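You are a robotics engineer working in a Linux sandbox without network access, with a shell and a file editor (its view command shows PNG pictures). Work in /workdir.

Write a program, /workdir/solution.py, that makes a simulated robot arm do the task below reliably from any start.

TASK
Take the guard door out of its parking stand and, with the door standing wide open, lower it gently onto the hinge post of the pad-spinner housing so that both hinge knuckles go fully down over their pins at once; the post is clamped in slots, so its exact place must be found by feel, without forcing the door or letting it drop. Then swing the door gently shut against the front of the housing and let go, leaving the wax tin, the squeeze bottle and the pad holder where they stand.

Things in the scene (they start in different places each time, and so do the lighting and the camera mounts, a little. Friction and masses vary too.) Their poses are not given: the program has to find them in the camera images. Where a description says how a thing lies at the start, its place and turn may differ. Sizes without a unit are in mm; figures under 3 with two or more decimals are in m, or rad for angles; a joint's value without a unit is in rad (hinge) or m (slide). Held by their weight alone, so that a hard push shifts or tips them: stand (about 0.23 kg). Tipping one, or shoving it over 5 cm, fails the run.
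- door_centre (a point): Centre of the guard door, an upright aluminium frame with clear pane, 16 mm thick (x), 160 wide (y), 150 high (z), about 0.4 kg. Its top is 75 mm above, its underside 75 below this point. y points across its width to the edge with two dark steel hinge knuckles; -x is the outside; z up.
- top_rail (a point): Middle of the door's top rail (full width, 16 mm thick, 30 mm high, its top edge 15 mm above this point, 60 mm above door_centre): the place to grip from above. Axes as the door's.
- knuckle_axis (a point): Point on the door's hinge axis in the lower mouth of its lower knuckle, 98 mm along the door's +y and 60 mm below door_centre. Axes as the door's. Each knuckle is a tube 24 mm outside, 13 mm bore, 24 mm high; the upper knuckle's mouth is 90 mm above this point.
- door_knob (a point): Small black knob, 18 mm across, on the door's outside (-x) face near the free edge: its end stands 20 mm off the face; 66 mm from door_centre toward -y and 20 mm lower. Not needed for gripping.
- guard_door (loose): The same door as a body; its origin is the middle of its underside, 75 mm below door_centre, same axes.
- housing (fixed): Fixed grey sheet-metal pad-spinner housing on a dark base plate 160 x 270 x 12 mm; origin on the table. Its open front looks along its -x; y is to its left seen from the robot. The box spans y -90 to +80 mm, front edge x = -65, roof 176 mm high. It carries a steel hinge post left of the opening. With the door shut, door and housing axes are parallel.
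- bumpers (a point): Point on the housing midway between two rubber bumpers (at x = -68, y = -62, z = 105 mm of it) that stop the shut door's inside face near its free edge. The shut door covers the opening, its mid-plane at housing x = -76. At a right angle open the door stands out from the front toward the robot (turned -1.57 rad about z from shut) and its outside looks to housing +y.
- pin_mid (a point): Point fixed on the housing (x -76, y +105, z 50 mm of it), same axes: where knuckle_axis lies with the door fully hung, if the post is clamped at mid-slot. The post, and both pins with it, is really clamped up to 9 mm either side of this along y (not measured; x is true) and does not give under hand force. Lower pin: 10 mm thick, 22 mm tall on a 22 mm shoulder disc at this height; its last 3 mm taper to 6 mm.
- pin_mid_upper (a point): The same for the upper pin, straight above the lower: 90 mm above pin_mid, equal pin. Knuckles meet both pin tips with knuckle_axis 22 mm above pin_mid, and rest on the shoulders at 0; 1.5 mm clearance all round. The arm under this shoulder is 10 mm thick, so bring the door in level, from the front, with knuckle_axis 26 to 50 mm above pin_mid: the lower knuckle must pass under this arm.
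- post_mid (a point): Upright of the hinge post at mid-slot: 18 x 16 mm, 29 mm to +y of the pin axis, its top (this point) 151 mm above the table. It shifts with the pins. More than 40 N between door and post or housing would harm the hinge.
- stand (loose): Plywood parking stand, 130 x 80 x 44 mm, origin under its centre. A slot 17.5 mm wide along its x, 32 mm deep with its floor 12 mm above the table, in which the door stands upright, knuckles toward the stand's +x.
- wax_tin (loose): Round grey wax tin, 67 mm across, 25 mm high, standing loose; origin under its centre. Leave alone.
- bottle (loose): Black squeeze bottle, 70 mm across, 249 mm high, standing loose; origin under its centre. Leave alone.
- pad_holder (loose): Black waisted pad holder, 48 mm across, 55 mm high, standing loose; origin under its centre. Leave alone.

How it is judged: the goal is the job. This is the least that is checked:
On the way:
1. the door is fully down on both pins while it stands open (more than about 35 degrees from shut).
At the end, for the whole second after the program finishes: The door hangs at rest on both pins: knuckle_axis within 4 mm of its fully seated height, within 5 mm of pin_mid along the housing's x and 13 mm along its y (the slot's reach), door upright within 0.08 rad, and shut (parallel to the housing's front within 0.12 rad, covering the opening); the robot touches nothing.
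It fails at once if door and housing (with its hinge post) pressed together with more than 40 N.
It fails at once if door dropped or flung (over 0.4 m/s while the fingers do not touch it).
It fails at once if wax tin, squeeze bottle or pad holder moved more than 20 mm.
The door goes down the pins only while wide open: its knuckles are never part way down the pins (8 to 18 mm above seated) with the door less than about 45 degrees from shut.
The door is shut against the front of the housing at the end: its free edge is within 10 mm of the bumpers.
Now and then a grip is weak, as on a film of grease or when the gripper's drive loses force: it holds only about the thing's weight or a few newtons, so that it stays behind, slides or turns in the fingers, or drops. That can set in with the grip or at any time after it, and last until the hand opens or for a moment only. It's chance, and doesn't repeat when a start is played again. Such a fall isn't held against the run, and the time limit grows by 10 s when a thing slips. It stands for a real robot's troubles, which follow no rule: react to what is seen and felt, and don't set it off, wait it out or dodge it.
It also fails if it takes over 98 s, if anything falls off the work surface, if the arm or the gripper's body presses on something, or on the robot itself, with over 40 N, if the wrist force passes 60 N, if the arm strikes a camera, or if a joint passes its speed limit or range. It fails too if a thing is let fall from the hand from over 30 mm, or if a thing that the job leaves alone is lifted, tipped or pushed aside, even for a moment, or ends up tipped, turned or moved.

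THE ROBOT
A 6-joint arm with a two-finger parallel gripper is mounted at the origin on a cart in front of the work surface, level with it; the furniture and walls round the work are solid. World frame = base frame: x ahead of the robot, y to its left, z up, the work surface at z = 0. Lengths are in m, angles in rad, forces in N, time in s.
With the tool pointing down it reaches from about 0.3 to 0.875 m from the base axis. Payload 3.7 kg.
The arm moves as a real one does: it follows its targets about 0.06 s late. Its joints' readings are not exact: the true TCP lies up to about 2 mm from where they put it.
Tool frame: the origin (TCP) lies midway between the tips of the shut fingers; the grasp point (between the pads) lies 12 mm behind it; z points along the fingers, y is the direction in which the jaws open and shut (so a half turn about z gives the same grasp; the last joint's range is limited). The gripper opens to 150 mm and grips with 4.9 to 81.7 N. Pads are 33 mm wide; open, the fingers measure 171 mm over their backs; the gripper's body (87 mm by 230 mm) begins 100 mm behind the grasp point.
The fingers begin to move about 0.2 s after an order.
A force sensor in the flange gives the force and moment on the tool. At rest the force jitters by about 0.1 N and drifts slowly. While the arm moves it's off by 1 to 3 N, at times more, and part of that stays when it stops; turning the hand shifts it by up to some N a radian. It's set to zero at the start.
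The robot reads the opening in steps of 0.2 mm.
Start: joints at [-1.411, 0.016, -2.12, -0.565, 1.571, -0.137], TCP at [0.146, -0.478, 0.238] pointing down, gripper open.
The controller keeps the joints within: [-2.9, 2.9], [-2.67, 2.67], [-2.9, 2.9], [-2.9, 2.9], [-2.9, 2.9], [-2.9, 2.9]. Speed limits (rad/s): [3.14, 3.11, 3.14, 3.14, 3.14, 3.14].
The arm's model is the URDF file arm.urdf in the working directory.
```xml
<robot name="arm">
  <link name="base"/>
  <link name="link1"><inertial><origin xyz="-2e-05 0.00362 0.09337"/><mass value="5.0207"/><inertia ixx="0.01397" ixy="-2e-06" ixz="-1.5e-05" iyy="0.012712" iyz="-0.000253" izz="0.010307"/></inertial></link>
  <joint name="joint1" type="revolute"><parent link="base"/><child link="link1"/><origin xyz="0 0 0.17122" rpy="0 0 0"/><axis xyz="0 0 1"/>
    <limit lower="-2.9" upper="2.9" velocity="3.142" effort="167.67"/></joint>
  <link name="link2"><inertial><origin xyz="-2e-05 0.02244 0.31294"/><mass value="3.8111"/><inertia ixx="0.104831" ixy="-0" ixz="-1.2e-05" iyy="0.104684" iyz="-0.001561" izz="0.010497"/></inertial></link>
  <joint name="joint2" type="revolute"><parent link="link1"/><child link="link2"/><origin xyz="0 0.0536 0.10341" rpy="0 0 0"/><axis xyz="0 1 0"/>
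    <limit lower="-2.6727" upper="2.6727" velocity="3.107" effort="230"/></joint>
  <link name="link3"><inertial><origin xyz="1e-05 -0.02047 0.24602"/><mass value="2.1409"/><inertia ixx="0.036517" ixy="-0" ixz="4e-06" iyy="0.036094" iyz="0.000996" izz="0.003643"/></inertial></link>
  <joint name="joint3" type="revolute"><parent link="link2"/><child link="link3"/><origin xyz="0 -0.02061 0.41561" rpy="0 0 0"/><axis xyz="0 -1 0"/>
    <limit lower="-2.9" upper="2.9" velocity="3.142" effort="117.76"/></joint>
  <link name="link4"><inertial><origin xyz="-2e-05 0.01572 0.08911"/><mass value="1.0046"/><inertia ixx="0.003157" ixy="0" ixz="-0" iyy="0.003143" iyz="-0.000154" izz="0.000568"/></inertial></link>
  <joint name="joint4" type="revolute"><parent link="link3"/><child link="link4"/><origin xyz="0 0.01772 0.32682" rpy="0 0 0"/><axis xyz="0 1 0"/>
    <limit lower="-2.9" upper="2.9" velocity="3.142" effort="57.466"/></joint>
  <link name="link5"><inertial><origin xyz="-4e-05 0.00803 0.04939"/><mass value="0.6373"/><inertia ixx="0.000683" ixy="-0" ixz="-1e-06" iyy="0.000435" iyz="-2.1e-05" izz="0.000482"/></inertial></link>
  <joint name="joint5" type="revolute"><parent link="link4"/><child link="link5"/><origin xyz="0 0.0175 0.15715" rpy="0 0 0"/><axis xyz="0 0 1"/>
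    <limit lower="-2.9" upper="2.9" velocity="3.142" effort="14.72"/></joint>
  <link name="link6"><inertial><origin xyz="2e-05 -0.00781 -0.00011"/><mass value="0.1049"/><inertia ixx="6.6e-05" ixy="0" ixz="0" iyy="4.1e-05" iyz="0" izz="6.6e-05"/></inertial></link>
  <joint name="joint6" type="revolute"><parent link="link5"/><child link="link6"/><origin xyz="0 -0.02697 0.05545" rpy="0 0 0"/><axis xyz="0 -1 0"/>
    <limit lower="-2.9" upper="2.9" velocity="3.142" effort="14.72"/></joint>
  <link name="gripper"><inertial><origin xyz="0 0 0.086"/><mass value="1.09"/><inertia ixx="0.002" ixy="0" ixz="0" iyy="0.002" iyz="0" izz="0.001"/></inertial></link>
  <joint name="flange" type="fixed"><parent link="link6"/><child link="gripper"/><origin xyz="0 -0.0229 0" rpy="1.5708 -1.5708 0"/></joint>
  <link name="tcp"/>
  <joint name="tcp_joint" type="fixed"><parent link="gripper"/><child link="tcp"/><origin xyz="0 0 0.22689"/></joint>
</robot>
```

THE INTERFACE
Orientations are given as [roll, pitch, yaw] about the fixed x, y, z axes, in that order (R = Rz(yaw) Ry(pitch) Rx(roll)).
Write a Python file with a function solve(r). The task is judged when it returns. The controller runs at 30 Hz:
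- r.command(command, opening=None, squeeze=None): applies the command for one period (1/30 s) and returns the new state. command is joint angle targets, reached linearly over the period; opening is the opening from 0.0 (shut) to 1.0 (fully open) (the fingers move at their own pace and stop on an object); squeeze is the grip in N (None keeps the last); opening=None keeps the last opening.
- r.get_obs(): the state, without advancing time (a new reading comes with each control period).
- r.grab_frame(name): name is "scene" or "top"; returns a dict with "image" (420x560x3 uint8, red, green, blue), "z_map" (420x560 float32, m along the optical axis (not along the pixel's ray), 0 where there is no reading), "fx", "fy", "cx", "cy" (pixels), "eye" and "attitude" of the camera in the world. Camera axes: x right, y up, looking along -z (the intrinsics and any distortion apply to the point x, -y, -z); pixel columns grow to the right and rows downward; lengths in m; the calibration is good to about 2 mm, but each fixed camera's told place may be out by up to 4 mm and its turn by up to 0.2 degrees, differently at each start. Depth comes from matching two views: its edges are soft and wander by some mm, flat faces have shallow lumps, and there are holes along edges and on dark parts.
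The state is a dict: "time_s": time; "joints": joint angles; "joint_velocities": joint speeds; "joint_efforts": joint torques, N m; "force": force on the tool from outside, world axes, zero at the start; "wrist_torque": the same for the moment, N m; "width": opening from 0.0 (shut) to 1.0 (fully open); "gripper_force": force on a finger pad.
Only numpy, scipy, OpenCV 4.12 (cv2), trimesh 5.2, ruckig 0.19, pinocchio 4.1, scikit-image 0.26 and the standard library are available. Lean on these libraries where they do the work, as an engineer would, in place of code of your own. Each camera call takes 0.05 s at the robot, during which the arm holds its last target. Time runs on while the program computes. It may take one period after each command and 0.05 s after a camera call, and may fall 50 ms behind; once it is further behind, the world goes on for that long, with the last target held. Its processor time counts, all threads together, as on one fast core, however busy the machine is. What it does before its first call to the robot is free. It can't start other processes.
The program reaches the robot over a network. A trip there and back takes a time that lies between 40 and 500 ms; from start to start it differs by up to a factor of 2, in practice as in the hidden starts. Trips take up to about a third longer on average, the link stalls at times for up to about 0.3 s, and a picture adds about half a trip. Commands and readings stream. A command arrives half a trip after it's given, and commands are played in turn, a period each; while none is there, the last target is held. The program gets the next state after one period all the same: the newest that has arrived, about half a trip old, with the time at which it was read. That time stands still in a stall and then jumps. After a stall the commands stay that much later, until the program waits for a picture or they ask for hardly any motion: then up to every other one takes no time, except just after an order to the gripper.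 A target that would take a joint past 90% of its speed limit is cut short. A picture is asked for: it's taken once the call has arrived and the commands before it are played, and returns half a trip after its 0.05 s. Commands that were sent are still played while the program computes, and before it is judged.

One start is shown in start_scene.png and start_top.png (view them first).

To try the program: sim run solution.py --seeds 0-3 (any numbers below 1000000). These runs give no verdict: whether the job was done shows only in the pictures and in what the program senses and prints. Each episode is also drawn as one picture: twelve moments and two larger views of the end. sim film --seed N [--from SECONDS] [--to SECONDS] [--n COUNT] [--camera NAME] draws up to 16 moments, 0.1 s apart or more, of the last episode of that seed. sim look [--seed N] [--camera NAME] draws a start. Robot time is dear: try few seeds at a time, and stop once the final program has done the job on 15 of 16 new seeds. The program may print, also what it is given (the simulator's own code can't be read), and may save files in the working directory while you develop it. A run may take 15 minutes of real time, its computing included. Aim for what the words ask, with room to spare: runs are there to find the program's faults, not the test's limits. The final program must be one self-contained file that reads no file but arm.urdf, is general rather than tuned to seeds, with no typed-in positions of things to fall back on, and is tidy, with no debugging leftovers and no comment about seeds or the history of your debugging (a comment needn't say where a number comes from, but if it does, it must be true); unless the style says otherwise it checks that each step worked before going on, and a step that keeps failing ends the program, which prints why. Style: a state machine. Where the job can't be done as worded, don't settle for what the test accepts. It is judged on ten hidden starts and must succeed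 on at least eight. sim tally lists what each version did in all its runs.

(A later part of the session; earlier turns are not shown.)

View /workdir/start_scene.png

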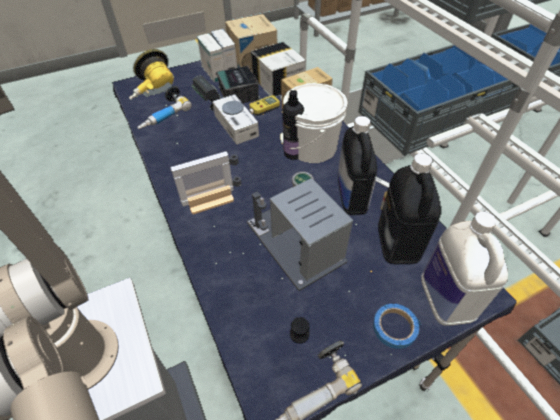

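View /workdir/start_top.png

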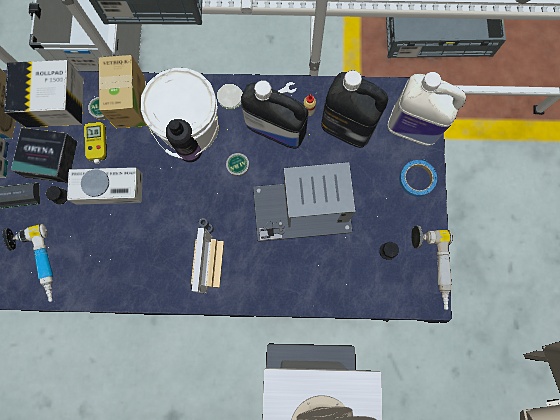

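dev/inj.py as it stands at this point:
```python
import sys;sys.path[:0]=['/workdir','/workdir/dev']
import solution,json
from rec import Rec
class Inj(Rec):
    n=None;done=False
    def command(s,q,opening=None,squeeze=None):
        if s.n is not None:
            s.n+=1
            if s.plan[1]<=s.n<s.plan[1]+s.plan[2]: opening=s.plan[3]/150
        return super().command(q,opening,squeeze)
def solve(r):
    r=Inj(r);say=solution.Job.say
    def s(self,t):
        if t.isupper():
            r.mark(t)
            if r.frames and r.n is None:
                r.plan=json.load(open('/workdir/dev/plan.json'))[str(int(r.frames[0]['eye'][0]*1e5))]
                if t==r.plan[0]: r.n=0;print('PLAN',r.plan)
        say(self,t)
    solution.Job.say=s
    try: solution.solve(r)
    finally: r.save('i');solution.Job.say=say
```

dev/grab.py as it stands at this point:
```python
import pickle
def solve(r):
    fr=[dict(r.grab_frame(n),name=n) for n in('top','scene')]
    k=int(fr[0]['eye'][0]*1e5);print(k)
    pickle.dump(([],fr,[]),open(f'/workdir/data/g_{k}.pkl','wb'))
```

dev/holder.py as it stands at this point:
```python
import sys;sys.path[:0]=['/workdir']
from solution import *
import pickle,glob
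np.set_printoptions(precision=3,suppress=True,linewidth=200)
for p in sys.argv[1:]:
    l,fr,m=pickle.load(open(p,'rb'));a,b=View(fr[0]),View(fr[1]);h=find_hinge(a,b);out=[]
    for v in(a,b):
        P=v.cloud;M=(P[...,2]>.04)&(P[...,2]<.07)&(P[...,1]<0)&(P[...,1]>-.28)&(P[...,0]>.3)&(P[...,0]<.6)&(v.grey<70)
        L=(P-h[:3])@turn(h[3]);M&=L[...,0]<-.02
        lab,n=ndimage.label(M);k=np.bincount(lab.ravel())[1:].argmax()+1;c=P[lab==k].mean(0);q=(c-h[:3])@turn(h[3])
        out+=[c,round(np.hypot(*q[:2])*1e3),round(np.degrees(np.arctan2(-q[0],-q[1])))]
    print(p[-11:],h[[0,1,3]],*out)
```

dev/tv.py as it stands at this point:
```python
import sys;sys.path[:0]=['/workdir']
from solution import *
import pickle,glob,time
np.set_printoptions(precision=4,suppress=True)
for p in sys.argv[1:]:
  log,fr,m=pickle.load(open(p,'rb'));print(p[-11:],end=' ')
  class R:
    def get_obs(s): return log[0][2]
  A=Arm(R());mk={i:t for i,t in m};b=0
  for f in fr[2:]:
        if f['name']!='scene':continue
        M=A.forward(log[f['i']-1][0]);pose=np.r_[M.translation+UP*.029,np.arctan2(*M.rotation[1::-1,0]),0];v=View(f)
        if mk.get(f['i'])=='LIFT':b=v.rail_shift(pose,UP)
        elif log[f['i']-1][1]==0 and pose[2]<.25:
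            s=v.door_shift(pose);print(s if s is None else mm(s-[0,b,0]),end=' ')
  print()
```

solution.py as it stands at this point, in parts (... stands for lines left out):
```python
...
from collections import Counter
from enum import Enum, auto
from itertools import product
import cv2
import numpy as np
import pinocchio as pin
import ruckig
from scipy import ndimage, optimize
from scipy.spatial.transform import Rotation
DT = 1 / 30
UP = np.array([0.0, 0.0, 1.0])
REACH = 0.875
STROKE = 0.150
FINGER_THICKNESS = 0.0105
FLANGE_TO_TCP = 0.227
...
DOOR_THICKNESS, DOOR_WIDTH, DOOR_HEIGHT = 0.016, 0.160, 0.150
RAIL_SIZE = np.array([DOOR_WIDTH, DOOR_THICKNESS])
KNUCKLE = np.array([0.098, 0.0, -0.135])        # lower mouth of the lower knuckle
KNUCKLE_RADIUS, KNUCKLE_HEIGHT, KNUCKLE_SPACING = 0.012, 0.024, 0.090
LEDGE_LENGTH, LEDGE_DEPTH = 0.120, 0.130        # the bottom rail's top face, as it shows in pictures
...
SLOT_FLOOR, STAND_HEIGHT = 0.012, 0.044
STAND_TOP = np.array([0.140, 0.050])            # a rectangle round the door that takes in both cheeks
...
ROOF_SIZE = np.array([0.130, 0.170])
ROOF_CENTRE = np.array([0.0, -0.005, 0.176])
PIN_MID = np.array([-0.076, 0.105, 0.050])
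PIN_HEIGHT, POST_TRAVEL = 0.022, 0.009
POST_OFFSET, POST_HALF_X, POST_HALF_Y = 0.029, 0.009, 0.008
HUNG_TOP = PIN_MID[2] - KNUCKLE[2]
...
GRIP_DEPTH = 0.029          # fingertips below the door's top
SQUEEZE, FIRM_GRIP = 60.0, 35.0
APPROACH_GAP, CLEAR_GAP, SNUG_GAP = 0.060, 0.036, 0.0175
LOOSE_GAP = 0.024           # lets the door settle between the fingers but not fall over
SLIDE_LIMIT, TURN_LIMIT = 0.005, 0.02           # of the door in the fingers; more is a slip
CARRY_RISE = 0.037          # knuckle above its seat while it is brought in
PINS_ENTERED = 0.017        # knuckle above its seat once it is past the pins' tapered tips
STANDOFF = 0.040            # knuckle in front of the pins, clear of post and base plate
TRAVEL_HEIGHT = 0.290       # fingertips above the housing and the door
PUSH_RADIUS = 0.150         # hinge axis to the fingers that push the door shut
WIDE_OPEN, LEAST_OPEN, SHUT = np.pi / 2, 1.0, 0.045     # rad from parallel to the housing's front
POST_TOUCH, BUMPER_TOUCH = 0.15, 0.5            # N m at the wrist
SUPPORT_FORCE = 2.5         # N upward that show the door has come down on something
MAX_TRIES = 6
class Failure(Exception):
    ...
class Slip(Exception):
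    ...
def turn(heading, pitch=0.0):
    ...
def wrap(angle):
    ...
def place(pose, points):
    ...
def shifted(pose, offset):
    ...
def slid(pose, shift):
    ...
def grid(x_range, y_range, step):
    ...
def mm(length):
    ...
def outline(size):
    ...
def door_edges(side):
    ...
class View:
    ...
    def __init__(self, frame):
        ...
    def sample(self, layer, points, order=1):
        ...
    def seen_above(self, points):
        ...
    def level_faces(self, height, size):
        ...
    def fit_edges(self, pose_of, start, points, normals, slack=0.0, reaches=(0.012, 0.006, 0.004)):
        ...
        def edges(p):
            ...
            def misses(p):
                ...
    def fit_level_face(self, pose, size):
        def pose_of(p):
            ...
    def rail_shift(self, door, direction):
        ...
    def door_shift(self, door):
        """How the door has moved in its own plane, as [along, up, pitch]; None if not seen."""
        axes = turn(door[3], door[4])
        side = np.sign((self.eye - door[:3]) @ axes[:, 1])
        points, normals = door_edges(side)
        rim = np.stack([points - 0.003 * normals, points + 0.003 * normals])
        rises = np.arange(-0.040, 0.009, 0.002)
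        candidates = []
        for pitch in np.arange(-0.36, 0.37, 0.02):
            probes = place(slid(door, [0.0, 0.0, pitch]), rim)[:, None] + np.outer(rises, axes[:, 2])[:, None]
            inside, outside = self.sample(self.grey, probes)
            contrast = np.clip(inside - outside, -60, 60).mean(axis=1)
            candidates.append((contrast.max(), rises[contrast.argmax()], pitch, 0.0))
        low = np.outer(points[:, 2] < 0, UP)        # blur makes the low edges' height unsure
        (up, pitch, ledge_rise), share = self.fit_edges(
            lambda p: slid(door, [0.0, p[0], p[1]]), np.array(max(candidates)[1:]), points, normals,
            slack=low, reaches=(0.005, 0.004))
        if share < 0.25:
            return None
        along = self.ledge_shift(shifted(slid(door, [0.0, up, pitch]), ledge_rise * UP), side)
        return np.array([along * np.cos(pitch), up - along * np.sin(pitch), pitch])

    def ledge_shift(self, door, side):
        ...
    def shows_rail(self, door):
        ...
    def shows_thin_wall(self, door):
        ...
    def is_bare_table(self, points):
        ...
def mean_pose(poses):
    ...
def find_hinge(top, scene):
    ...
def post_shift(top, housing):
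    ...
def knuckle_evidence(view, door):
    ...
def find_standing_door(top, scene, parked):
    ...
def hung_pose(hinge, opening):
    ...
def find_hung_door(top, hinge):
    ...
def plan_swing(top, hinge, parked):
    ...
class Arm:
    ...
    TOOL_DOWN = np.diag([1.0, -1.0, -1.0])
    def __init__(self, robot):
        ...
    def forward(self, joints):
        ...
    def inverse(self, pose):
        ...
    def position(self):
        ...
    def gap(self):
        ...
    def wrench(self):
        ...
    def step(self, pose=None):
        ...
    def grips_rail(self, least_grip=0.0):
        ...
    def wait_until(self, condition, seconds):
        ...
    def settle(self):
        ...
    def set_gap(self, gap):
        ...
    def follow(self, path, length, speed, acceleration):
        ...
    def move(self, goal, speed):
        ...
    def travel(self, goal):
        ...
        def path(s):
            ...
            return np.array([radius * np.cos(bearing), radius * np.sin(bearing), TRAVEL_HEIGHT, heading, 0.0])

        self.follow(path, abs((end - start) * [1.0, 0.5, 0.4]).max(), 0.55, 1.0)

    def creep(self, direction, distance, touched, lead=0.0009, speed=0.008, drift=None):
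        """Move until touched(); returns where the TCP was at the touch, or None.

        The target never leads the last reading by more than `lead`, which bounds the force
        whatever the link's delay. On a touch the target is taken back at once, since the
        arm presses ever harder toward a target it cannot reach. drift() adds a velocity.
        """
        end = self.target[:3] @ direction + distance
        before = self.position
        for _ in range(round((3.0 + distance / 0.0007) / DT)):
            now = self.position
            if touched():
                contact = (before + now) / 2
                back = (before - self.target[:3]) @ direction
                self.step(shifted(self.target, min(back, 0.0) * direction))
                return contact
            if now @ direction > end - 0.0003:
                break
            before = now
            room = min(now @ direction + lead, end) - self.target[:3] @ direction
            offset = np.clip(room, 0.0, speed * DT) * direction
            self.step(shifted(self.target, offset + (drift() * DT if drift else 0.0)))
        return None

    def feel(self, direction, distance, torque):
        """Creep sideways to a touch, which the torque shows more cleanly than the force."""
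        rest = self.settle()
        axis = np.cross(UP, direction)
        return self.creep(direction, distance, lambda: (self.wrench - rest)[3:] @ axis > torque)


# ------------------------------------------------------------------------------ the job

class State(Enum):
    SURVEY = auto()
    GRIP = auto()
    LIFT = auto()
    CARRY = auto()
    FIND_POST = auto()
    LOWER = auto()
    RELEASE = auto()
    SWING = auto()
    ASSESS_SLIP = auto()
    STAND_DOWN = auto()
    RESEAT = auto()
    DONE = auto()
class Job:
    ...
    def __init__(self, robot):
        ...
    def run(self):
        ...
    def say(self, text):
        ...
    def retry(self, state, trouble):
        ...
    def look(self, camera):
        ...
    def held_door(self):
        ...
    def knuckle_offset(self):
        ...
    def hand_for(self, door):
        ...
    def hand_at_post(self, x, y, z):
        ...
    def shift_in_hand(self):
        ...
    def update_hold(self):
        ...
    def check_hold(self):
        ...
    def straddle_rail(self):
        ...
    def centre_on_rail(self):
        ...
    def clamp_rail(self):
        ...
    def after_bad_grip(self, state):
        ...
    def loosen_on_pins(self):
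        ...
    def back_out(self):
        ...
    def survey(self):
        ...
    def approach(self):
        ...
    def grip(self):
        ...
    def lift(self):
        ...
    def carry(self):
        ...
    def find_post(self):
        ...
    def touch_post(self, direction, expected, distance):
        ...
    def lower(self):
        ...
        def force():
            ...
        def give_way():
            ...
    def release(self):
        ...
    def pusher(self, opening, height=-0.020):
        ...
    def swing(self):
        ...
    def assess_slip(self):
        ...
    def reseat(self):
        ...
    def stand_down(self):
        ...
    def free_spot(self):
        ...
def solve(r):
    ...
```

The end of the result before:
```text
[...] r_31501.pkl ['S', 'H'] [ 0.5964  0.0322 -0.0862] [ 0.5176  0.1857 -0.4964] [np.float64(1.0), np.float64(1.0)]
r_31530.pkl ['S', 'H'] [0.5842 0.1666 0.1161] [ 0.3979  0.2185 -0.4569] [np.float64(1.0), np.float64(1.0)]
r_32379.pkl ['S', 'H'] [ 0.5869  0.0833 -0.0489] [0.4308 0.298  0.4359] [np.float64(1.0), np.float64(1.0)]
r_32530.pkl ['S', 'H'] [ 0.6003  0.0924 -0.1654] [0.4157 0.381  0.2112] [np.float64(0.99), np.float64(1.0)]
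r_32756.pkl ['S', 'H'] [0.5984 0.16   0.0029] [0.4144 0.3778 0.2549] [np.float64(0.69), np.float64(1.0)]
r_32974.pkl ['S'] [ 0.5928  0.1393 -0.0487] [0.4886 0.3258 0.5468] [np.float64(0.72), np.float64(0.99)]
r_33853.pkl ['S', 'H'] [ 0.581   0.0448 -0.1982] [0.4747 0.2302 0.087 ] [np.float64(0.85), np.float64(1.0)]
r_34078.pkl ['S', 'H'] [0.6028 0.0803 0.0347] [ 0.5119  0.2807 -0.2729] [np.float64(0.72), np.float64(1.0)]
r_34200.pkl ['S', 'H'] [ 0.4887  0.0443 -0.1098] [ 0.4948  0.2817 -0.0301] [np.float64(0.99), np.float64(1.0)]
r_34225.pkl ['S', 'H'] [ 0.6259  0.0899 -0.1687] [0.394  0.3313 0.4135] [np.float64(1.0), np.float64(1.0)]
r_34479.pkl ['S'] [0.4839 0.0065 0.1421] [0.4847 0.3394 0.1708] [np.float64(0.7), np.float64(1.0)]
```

```bash
cd /workdir; python - <<'E'
exec(open('dev/ed.py').read())
rep('''        points, normals = door_edges(side)
''','''        points, normals = door_edges(side)
        # The underside's edge is of no use with something, such as the stand, close behind it.
        backed = self.seen_above(place(door, points + 0.012 * normals)) > 0.030 - place(door, points)[:, 2]
        use = ~(backed & (points[:, 2] == -DOOR_HEIGHT))
        points, normals = points[use], normals[use]
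''')
open('dev/solA.py','w').write(s)
exec(open('dev/ed.py').read())
rep('''        low = np.outer(points[:, 2] < 0, UP)        # blur makes the low edges' height unsure
''','''        inside, outside = self.sample(self.grey, place(slid(door, [0.0, *max(candidates)[1:3]]), rim))
        use = inside - outside > 20
        points, normals = points[use], normals[use]
        low = np.outer(points[:, 2] < 0, UP)        # blur makes the low edges' height unsure
''')
rep('if share < 0.25:','if share * use.mean() < 0.2:')
rep('np.clip(inside - outside, -60, 60)','np.clip(inside - outside, 0, 60)')
open('dev/solB.py','w').write(s)
E
for v in solA solB; do sed "s/from solution import/from $v import/" dev/tv.py > dev/tv2.py; OMP_NUM_THREADS=1 python dev/tv2.py data/r_*.pkl data/i_32379.pkl data/i_34200.pkl | sed -E 's/\[ *-?[0-9.]+ +/[/g'; echo; done;  OMP_NUM_THREADS=1 python - <<'E'
import sys;sys.path[:0]=['/workdir']
from solution import *
import pickle,glob,time
for p in sorted(glob.glob('/workdir/data/[gr]_*.pkl')):
    l,fr,m=pickle.load(open(p,'rb'));a,b=View(fr[0]),View(fr[1]);o=[]
    for v in(a,b):
      for r in v.level_faces(.162,RAIL_SIZE):
        d,s=a.fit_level_face(r,RAIL_SIZE);e,t=b.fit_level_face(d,RAIL_SIZE)
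        if a.shows_thin_wall(d): o.append('%.2f %.2f %s'%(s,t,mm(d[:2])))
    print(p[-11:],o)
E
```

```text
r_30577.pkl [-0.   2.4] [-1.9  7.8] [-2.4  9.7] [-2.4  2.7] 
r_30967.pkl [-5.5 24.1] [-5.5 24.6] [-5.5  1.3] [0.1 0.7] [-0.4  1.9] [-0.7  4.8] [-0.1 -1.4] 
r_31057.pkl [-0.2 -1.6] [-0.3 -2.8] [0.2 -6.2] [-0.4 -2.3] [-0.6  2.6] [-0.3  0.2] [-0.1 -2.1] [0.2 -9.4] [0.2 -9. ] 
r_31275.pkl [-0.4  3.9] [-0.3  2.1] [-0.6  4.4] [-0.2 -0.1] 
r_31501.pkl [-0.3 -6.5] [-0.3 -1.9] [-0.  -5.4] [-0.4 -1.9] 
r_31530.pkl [-0.6 -9. ] [-2.2 -0.4] [-2.  -6.6] [-2.4 -6.6] 
r_32379.pkl [-0.  -6.2] [-0.2 -6.5] [0.4 -6.7] [0.7 -3.6] 
r_32530.pkl [-0.2 -1.9] [-1.2 -1.2] [-0.8 -2.8] [-0.6 -3.7] 
r_32756.pkl [-0.1 -0.6] [-0.9 -0.9] [-0.9  3.5] [-0.9  0.8] [-0.6 -3.9] [-0.8  -1.3] [-0.4  -1.6] [-0.3  -1.9] [-0.3  -2.6] 
r_32974.pkl [-0.1 -2.6] [1.1 2.3] [1.  2.3] 
r_33853.pkl [-0.9 11.3] [-1.5  3.4] [-2.2  3.3] [-1.8  0.7] 
r_34078.pkl [-0.1 -4.3] [0.1 -4.2] [-0.4 -2.8] [0.2 -6.9] [-0.  -7.3] 
r_34200.pkl [0.2 4.7] [-0.3  2.5] [-0.7  3. ] [-0.3 -2.3] 
r_34225.pkl [-0.2  3.3] [-2.1 -0.8] [-1.7  1.1] [-1.9 -3.3] 
r_34479.pkl [-0.3 -0.1] [-2.  -2.2] 
i_32379.pkl [0.2 -6.8] [0.2 -5.3] [-12.1 -88.9] [-12.1 -87.4] [-16.5  16.6] [-0.7 -5.7] [-0.7 -6. ] [-0.6 -6. ] [0.2 -9.9] 
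i_34200.pkl [-41.2   3.3] [-0.1  4.1] [-0.5  3. ] [-0.8  4.2] [-0.5 -1.6] 

r_30577.pkl [-0.   2.8] [-1.9  8. ] [-2.5  9. ] [-2.4  2.5] 
r_30967.pkl [-5.7 23.7] [-5.6 23.7] [-5.5  1.6] [0.  0.8] [-0.4  1.5] [-0.7  3.9] [-0.1 -2.4] 
r_31057.pkl [-0.2 -1.7] [-0.2 -2.4] [0.3 -5.8] [-0.2 -3.3] [-0.5  2.6] [-0.1  0.3] [0.  -2.2] [0.3 -10.1] [0.3 -8.8] 
r_31275.pkl [-0.5  4.1] [-0.3  2.8] [-0.6  4.9] [-0.3 -0.8] 
r_31501.pkl [-0.3 -6.5] [-0.2 -2.8] [-0.  -5.4] [-0.4 -1.8] 
r_31530.pkl [-0.8 -11.1] [-2.2 -1.4] [-2.1 -7.5] [-2.3 -6.6] 
r_32379.pkl [-0.1 -4.2] [-0.2 -6.5] [0.4 -6.7] [0.7 -3.6] 
r_32530.pkl [-0.3 -1.8] [-1.2 -1. ] [-0.8 -3. ] [-0.6 -3.7] 
r_32756.pkl [-0.1  0.7] [-0.9 -1.7] [-0.9  2.3] [-1.   3.5] [-0.6 -3.6] [-0.9   3.4] [-0.2  -7. ] [-0.3  -4.6] [-0.2  -6.6] 
r_32974.pkl [-0.1 -3.2] [1.4 1.9] [1.3 2.7] 
r_33853.pkl [-0.8 10.6] [-1.5  3.4] [-2.2  3.3] [-1.8  0.7] 
r_34078.pkl [-0.2 -4.4] [0.1 -4.2] [-0.6 -0.8] [0.3 -5.6] [-0.1 -7. ] 
r_34200.pkl [0.2 4.7] [-0.2  2.8] [-0.7  3. ] [-0.3 -2.3] 
r_34225.pkl [-0.2  3.7] [-2.1 -1.4] [-1.7  1.1] [-1.9 -3.3] 
r_34479.pkl [-0.3  0. ] [-2.  -2.3] 
i_32379.pkl [0.  -5.8] [0.2 -5.3] [-12.2 -86.8] [-12.2 -85.8] [-16.4  16.7] [-0.6 -4.7] [-0.6 -6. ] [-0.6 -6. ] [0.2 -9.9] 
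i_34200.pkl [-41.1   4. ] [-0.1  4.1] [-0.5  3. ] [-0.8  4.2] [-0.5 -1.6] 

g_31541.pkl ['1.00 1.00 [463.6 214.7]', '1.00 1.00 [463.6 214.7]']
g_33137.pkl ['0.97 1.00 [443.5 228.7]', '0.97 1.00 [443.6 228.6]']
g_34052.pkl ['0.85 1.00 [482.9 264.8]', '0.84 1.00 [482.9 264.9]']
r_30577.pkl ['1.00 1.00 [455.5 373.4]', '1.00 1.00 [455.6 373.4]']
r_30967.pkl ['0.91 1.00 [501.7 225.4]', '0.89 1.00 [501.7 225.4]']
r_31057.pkl ['0.86 1.00 [400.1 300. ]', '0.86 1.00 [400.2 300. ]']
r_31275.pkl ['0.74 1.00 [410.1 390.5]', '0.74 1.00 [410.  390.4]']
r_31501.pkl ['1.00 1.00 [518.5 186.4]', '1.00 1.00 [518.5 186.4]']
r_31530.pkl ['1.00 1.00 [396.4 219.4]', '1.00 1.00 [396.4 219.4]']
r_32379.pkl ['1.00 1.00 [430.  295.2]', '1.00 1.00 [430.  295.2]']
r_32530.pkl ['0.99 1.00 [418.5 380.3]', '0.99 1.00 [418.5 380.3]']
r_32756.pkl ['0.69 1.00 [416.9 377.6]', '0.69 1.00 [416.9 377.6]']
r_32974.pkl ['0.73 0.99 [489.2 325. ]', '0.73 0.99 [489.2 325. ]']
r_33853.pkl ['0.88 1.00 [476.6 228.7]', '0.84 1.00 [476.6 228.7]']
r_34078.pkl ['0.73 1.00 [512.2 281.1]', '0.74 1.00 [512.2 281.1]']
r_34200.pkl ['0.95 1.00 [493.7 281.6]']
r_34225.pkl ['1.00 1.00 [395.1 333.6]', '1.00 1.00 [395.1 333.6]']
r_34479.pkl ['0.70 1.00 [485.  342.7]', '0.70 1.00 [484.9 342.7]']
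```

```bash
cd /workdir; cp dev/solB.py solution.py; python - <<'E'
exec(open('dev/ed.py').read())
between('        inside, outside = self.sample(self.grey, place(slid(door, [0.0, *max','        along = self.ledge_shift','''        _, up, pitch = max(candidates)
        inside, outside = self.sample(self.grey, place(slid(door, [0.0, up, pitch]), rim))
        shown = inside - outside > 20
        if shown.mean() < 0.2:
            return None
        low = np.outer(points[shown, 2] < 0, UP)        # blur makes the low edges' height unsure
        (up, pitch, ledge_rise), share = self.fit_edges(
            lambda p: slid(door, [0.0, p[0], p[1]]), [up, pitch, 0.0], points[shown], normals[shown],
            slack=low, reaches=(0.005, 0.004))
        if share * shown.mean() < 0.2:
            return None
''')
rep('rises[contrast.argmax()], pitch, 0.0))','rises[contrast.argmax()], pitch))')
save()
E
echo '{"32379":["FIND_POST",280,2,16.5],"34200":["LOWER",110,15,16.6]}' > dev/plan.json
F='s  (GRIP|LIFT|CARRY|FIND_POST|LOWER|RELEASE|SWING|SURVEY)$|printed'
sim run solution.py --seeds 400 | grep -vE "$F"; sim run dev/inj.py --seeds 6-7 | grep -vE "$F"
```

```text
seed 400: ran (55.53 s, 0.16 s of it while the program computed)
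  peaks (forces smoothed over 0.04 s; joint_speed as a share of its limit): {'wrist_N': 13.2, 'joint_speed': 0.36}
      0.7 s  there is room to hang the door 90 degrees open
     18.1 s  post felt -0.7 mm from the estimate
     24.5 s  post felt +0.5 mm from the estimate
     36.0 s  shoulders felt -0.0 mm from the estimate
     48.8 s  bumpers felt -4.0 mm from the estimate
     54.1 s  the door hangs 1.4 degrees open
    The door hangs on both pins and is shut.
seed 400 drawn, picture: /workdir/pics/film_69_400.png
1 run
seed 6: ran (83.64 s, 0.27 s of it while the program computed)
  peaks (forces smoothed over 0.04 s; joint_speed as a share of its limit): {'wrist_N': 6.33, 'joint_speed': 0.35}
      0.7 s  there is room to hang the door 90 degrees open
    PLAN ['FIND_POST', 280, 2, 16.5]
     19.1 s  post felt +0.6 mm from the estimate
     23.8 s  slip: gap 16.0 mm, grip 20 N
     23.8 s  ASSESS_SLIP
     24.6 s  STAND_DOWN
     44.2 s  post felt -0.6 mm from the estimate
     50.3 s  post felt -1.2 mm from the estimate
     63.1 s  shoulders felt -0.5 mm from the estimate
     76.6 s  bumpers felt -2.4 mm from the estimate
     82.1 s  the door hangs 1.1 degrees open
    The door hangs on both pins and is shut.
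    saved /workdir/data/i_32379.pkl
seed 7: ran (62.88 s, 0.19 s of it while the program computed)
  peaks (forces smoothed over 0.04 s; joint_speed as a share of its limit): {'wrist_N': 23.77, 'joint_speed': 0.35}
      0.5 s  there is room to hang the door 90 degrees open
     18.3 s  post felt +0.9 mm from the estimate
     24.6 s  post felt +1.6 mm from the estimate
    PLAN ['LOWER', 110, 15, 16.6]
     29.7 s  slip: gap 16.0 mm, grip 1 N
     29.7 s  ASSESS_SLIP
     30.8 s  RESEAT
     35.9 s  slip: gap 15.8 mm, grip 34 N
     35.9 s  ASSESS_SLIP
     37.0 s  RESEAT
     42.9 s  shoulders felt -0.8 mm from the estimate
     56.1 s  bumpers felt -0.2 mm from the estimate
     61.4 s  the door hangs 1.1 degrees open
    The door hangs on both pins and is shut.
    saved /workdir/data/i_34200.pkl
seed 6 drawn, picture: /workdir/pics/film_71_6.png
seed 7 drawn, picture: /workdir/pics/film_71_7.png
2 run
```

```bash
cd /workdir; python dev/plot.py data/i_34200.pkl 740 1150
```

View /workdir/pics/plot.png

```text
[(0, 'SURVEY'), (91, 'GRIP'), (201, 'LIFT'), (240, 'CARRY'), (358, 'FIND_POST'), (694, 'LOWER'), (815, 'ASSESS_SLIP'), (838, 'RESEAT'), (928, 'LOWER'), (981, 'ASSESS_SLIP'), (1005, 'RESEAT'), (1076, 'LOWER'), (1160, 'RELEASE'), (1212, 'SWING'), (1588, 'SURVEY')] 1695
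```

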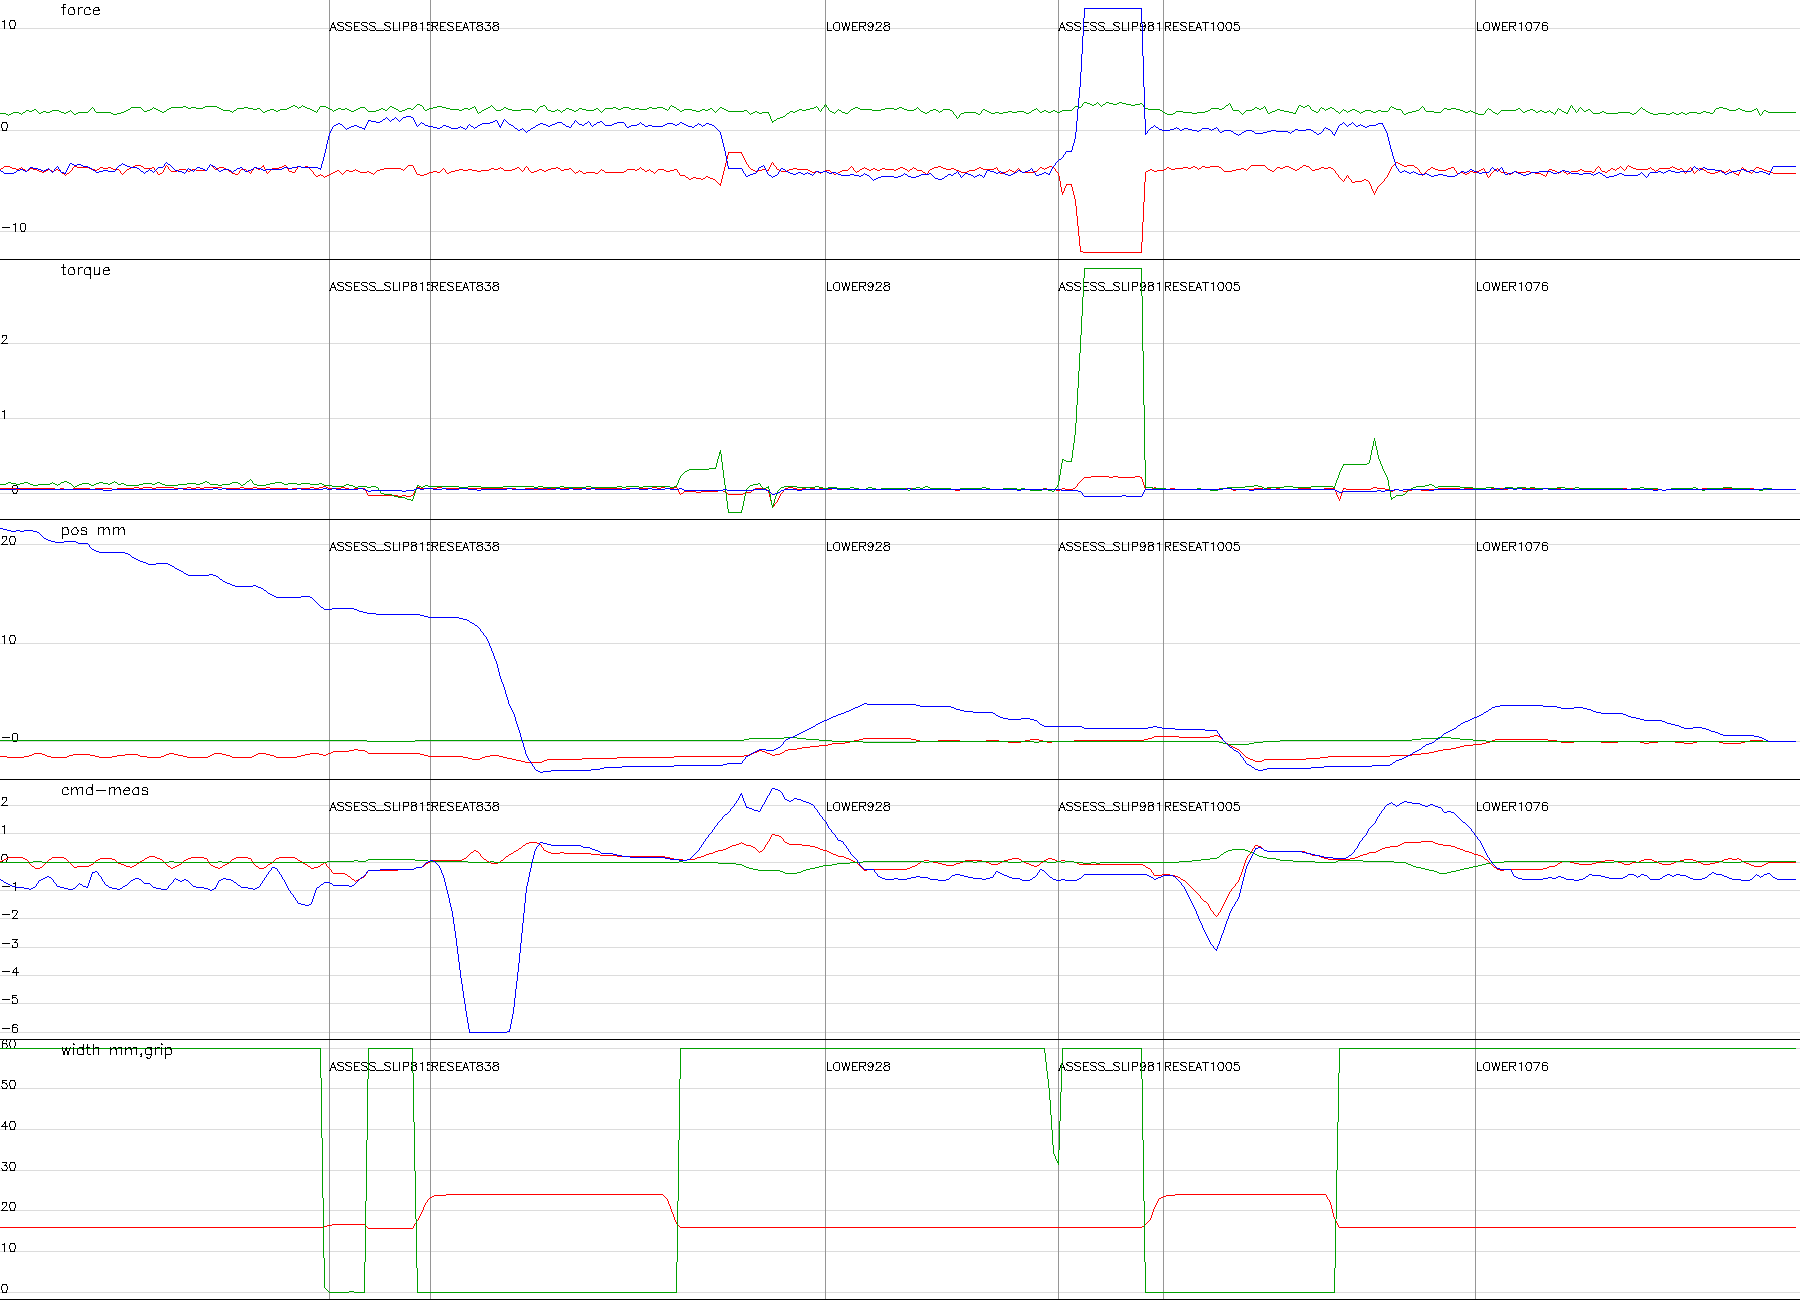

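```bash
cd /workdir; python - <<'E'
exec(open('dev/ed.py').read())
between('        The target never leads','    def feel(self','''        The target never leads the last reading by more than `lead`, which bounds the force
        whatever the link's delay. On a touch or a slip the target is taken back at once, since
        the arm presses ever harder toward a target it cannot reach. drift() adds a velocity.
        """
        def take_back(to):
            self.step(shifted(self.target, min((to - self.target[:3]) @ direction, 0.0) * direction))

        end = self.target[:3] @ direction + distance
        before = self.position
        for _ in range(round((3.0 + distance / 0.0007) / DT)):
            now = self.position
            if touched():
                take_back(before)
                return (before + now) / 2
            if now @ direction > end - 0.0003:
                break
            before = now
            room = min(now @ direction + lead, end) - self.target[:3] @ direction
            offset = np.clip(room, 0.0, speed * DT) * direction
            try:
                self.step(shifted(self.target, offset + (drift() * DT if drift else 0.0)))
            except Slip:
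                take_back(before - lead * direction)
                raise
        return None

''')
save()
E
awk 'length>120' solution.py
F='s  (GRIP|LIFT|CARRY|FIND_POST|LOWER|RELEASE|SWING|SURVEY)$|printed|drawn'
sim run solution.py --seeds 500-507 | grep -vE "$F"
```

```text
seed 500: ran (52.95 s, 0.18 s of it while the program computed)
  peaks (forces smoothed over 0.04 s; joint_speed as a share of its limit): {'wrist_N': 13.87, 'joint_speed': 0.36}
      0.5 s  there is room to hang the door 90 degrees open
     18.9 s  post felt +0.8 mm from the estimate
     25.0 s  post felt +1.4 mm from the estimate
     34.6 s  shoulders felt +0.9 mm from the estimate
     46.2 s  bumpers felt -5.2 mm from the estimate
     51.5 s  the door hangs 1.2 degrees open
    The door hangs on both pins and is shut.
seed 501: ran (51.55 s, 0.16 s of it while the program computed)
  peaks (forces smoothed over 0.04 s; joint_speed as a share of its limit): {'wrist_N': 9.3, 'joint_speed': 0.35}
      0.5 s  there is room to hang the door 90 degrees open
     17.0 s  post felt -1.4 mm from the estimate
     22.1 s  post felt -1.7 mm from the estimate
     31.5 s  shoulders felt +0.3 mm from the estimate
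     44.7 s  bumpers felt -0.2 mm from the estimate
     50.2 s  the door hangs 1.0 degrees open
    The door hangs on both pins and is shut.
seed 502: ran (51.68 s, 0.18 s of it while the program computed)
  peaks (forces smoothed over 0.04 s; joint_speed as a share of its limit): {'wrist_N': 11.12, 'joint_speed': 0.37}
      0.5 s  there is room to hang the door 90 degrees open
     18.6 s  post felt +2.8 mm from the estimate
     24.5 s  post felt +0.8 mm from the estimate
     32.9 s  shoulders felt +1.2 mm from the estimate
     45.0 s  bumpers felt -2.7 mm from the estimate
     50.3 s  the door hangs 1.7 degrees open
    The door hangs on both pins and is shut.
seed 503: ran (54.49 s, 0.17 s of it while the program computed)
  peaks (forces smoothed over 0.04 s; joint_speed as a share of its limit): {'wrist_N': 10.64, 'joint_speed': 0.37}
      0.5 s  there is room to hang the door 90 degrees open
     18.2 s  post felt +0.3 mm from the estimate
     24.5 s  post felt +1.8 mm from the estimate
     34.5 s  shoulders felt +0.2 mm from the estimate
     47.7 s  bumpers felt -0.4 mm from the estimate
     53.1 s  the door hangs 1.4 degrees open
    The door hangs on both pins and is shut.
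seed 504: ran (55.7 s, 0.17 s of it while the program computed)
  peaks (forces smoothed over 0.04 s; joint_speed as a share of its limit): {'wrist_N': 10.48, 'joint_speed': 0.36}
      0.5 s  there is room to hang the door 90 degrees open
     19.0 s  post felt +1.7 mm from the estimate
     25.7 s  post felt +3.5 mm from the estimate
     35.7 s  shoulders felt +0.3 mm from the estimate
     49.0 s  bumpers felt -0.9 mm from the estimate
     54.3 s  the door hangs 1.3 degrees open
    The door hangs on both pins and is shut.
seed 505: ran (54.73 s, 0.14 s of it while the program computed)
  peaks (forces smoothed over 0.04 s; joint_speed as a share of its limit): {'wrist_N': 9.11, 'joint_speed': 0.35}
      0.5 s  there is room to hang the door 90 degrees open
      8.6 s  slip: gap 15.8 mm, grip 29 N
      8.6 s  ASSESS_SLIP
      9.2 s  STAND_DOWN
     21.6 s  post felt +1.3 mm from the estimate
     26.2 s  post felt -2.1 mm from the estimate
     35.5 s  shoulders felt +0.2 mm from the estimate
     48.0 s  bumpers felt -0.5 mm from the estimate
     53.4 s  the door hangs 1.3 degrees open
    The door hangs on both pins and is shut.
seed 506: ran (52.3 s, 0.17 s of it while the program computed)
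  peaks (forces smoothed over 0.04 s; joint_speed as a share of its limit): {'wrist_N': 10.26, 'joint_speed': 0.36}
      0.4 s  there is room to hang the door 90 degrees open
     18.5 s  post felt +0.9 mm from the estimate
     23.6 s  post felt -1.5 mm from the estimate
     33.0 s  shoulders felt +0.5 mm from the estimate
     45.7 s  bumpers felt -0.1 mm from the estimate
     50.9 s  the door hangs 0.9 degrees open
    The door hangs on both pins and is shut.
seed 507: ran (60.76 s, 0.16 s of it while the program computed)
  peaks (forces smoothed over 0.04 s; joint_speed as a share of its limit): {'wrist_N': 10.86, 'joint_speed': 0.36}
      0.7 s  there is room to hang the door 90 degrees open
     20.9 s  post felt -0.1 mm from the estimate
     26.5 s  post felt -2.4 mm from the estimate
     39.1 s  shoulders felt +0.5 mm from the estimate
     53.8 s  bumpers felt -2.2 mm from the estimate
     59.3 s  the door hangs 1.0 degrees open
    The door hangs on both pins and is shut.
8 run
```

```bash
cd /workdir; F='s  (GRIP|LIFT|CARRY|FIND_POST|LOWER|RELEASE|SWING|SURVEY)$|printed|drawn'
sim run solution.py --seeds 508-515 | grep -vE "$F"; sim tally | tail -4; ls -t pics | head -20
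```

```text
seed 508: ran (35.77 s, 0.19 s of it while the program computed)
  peaks (forces smoothed over 0.04 s; joint_speed as a share of its limit): {'wrist_N': 5.27, 'joint_speed': 0.36}
      0.5 s  there is room to hang the door 90 degrees open
     18.2 s  post felt +1.5 mm from the estimate
     23.7 s  post felt +0.1 mm from the estimate
     32.7 s  shoulders felt +0.5 mm from the estimate
    Stopped: the door hangs on both pins but is left open: something that must not be moved stands in its sweep
seed 509: ran (56.48 s, 0.19 s of it while the program computed)
  peaks (forces smoothed over 0.04 s; joint_speed as a share of its limit): {'wrist_N': 8.22, 'joint_speed': 0.35}
      0.5 s  there is room to hang the door 90 degrees open
     19.2 s  post felt +1.4 mm from the estimate
     25.2 s  post felt +1.0 mm from the estimate
     35.5 s  shoulders felt +0.7 mm from the estimate
     49.6 s  bumpers felt +1.3 mm from the estimate
     55.1 s  the door hangs 1.1 degrees open
    The door hangs on both pins and is shut.
seed 510: ran (95.52 s, 0.17 s of it while the program computed)
  peaks (forces smoothed over 0.04 s; joint_speed as a share of its limit): {'wrist_N': 21.2, 'joint_speed': 0.37}
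      0.4 s  there is room to hang the door 90 degrees open
     10.7 s  slip: the door has moved -0.4 mm and +0.054 rad in the fingers
     10.7 s  ASSESS_SLIP
     11.2 s  STAND_DOWN
     39.4 s  slip: the door has moved -7.5 mm and +0.192 rad in the fingers
     39.4 s  ASSESS_SLIP
     40.1 s  STAND_DOWN
     60.0 s  post felt +8.1 mm from the estimate
     66.0 s  post felt +3.3 mm from the estimate
     75.0 s  shoulders felt -0.0 mm from the estimate
     89.0 s  bumpers felt +5.3 mm from the estimate
     94.1 s  the door hangs 1.3 degrees open
    The door hangs on both pins and is shut.
seed 511: ran (62.2 s, 0.17 s of it while the program computed)
  peaks (forces smoothed over 0.04 s; joint_speed as a share of its limit): {'wrist_N': 9.61, 'joint_speed': 0.36}
      0.7 s  there is room to hang the door 90 degrees open
     20.1 s  post felt +0.3 mm from the estimate
     27.9 s  post felt +3.6 mm from the estimate
     40.4 s  shoulders felt +0.3 mm from the estimate
     55.2 s  bumpers felt +1.0 mm from the estimate
     60.8 s  the door hangs 1.0 degrees open
    The door hangs on both pins and is shut.
seed 512: ran (52.59 s, 0.14 s of it while the program computed)
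  peaks (forces smoothed over 0.04 s; joint_speed as a share of its limit): {'wrist_N': 7.72, 'joint_speed': 0.35}
      0.5 s  there is room to hang the door 90 degrees open
     16.7 s  post felt +2.5 mm from the estimate
     23.0 s  post felt +3.1 mm from the estimate
     32.7 s  shoulders felt +0.1 mm from the estimate
     45.9 s  bumpers felt -0.2 mm from the estimate
     51.2 s  the door hangs 1.3 degrees open
    The door hangs on both pins and is shut.
seed 513: ran (67.52 s, 0.14 s of it while the program computed)
  peaks (forces smoothed over 0.04 s; joint_speed as a share of its limit): {'wrist_N': 9.78, 'joint_speed': 0.36}
      0.6 s  there is room to hang the door 90 degrees open
     15.2 s  slip: gap 15.8 mm, grip 35 N
     15.2 s  ASSESS_SLIP
     15.9 s  STAND_DOWN
     30.5 s  post felt -4.1 mm from the estimate
     36.7 s  post felt +0.8 mm from the estimate
     47.5 s  shoulders felt -0.3 mm from the estimate
     60.8 s  bumpers felt -1.3 mm from the estimate
     66.1 s  the door hangs 1.1 degrees open
    The door hangs on both pins and is shut.
seed 514: ran (57.44 s, 0.16 s of it while the program computed)
  peaks (forces smoothed over 0.04 s; joint_speed as a share of its limit): {'wrist_N': 9.13, 'joint_speed': 0.37}
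      0.5 s  there is room to hang the door 90 degrees open
     20.0 s  post felt +2.7 mm from the estimate
     26.6 s  post felt +3.3 mm from the estimate
     36.9 s  shoulders felt +0.4 mm from the estimate
     50.8 s  bumpers felt -0.0 mm from the estimate
     56.1 s  the door hangs 1.4 degrees open
    The door hangs on both pins and is shut.
seed 515: ran (55.58 s, 0.16 s of it while the program computed)
  peaks (forces smoothed over 0.04 s; joint_speed as a share of its limit): {'wrist_N': 11.42, 'joint_speed': 0.36}
      0.6 s  there is room to hang the door 90 degrees open
     19.1 s  post felt +2.4 mm from the estimate
     26.0 s  post felt +4.4 mm from the estimate
     36.1 s  shoulders felt +0.4 mm from the estimate
     48.6 s  bumpers felt -3.7 mm from the estimate
     54.1 s  the door hangs 1.4 degrees open
    The door hangs on both pins and is shut.
8 run
version 12, solution.py: 8 runs, on seeds 400-407; peak wrist force 14 N, highest fall 15 mm, largest shift of a thing to be left alone 2 mm
version 13, dev/run3.py: 2 runs, on seeds 400-401; peak wrist force 5 N, highest fall 0 mm, largest shift of a thing to be left alone 2 mm
version 14, solution.py: 1 runs, on seeds 400; peak wrist force 13 N, highest fall 0 mm, largest shift of a thing to be left alone 2 mm
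version 15, solution.py as it stands: 16 runs, on seeds 500-515; peak wrist force 21 N, highest fall 2 mm, largest shift of a thing to be left alone 2 mm
film_87_515.png
film_87_514.png
film_87_513.png
film_87_512.png
film_87_511.png
film_87_510.png
film_87_509.png
film_87_508.png
film_79_507.png
film_79_506.png
film_79_505.png
film_79_504.png
film_79_503.png
film_79_502.png
film_79_501.png
film_79_500.png
plot.png
film_71_7.png
film_71_6.png
film_69_400.png
```

```bash
cd /workdir; sim run dev/grab.py --seeds 508 | grep -E "^    [0-9]"; python dev/holder.py data/g_*; sim film --seed 510 --from 8 --to 46 --n 16
```

View /workdir/pics/film_87_510.png

```text
    34151
g_31541.pkl [0.508 0.01  0.096] [ 0.444 -0.14   0.05 ] 163 29 [ 0.449 -0.141  0.05 ] 162 27
g_33137.pkl [0.487 0.032 0.145] [ 0.434 -0.138  0.05 ] 178 26 [ 0.43  -0.146  0.051] 187 26
g_34052.pkl [0.472 0.08  0.16 ] [ 0.442 -0.175  0.048] 257 16 [ 0.436 -0.184  0.05 ] 267 17
g_34151.pkl [ 0.517  0.023 -0.14 ] [ 0.389 -0.116  0.048] 189 35 [ 0.393 -0.119  0.051] 189 33
picture: /workdir/pics/part_4_510.png
```

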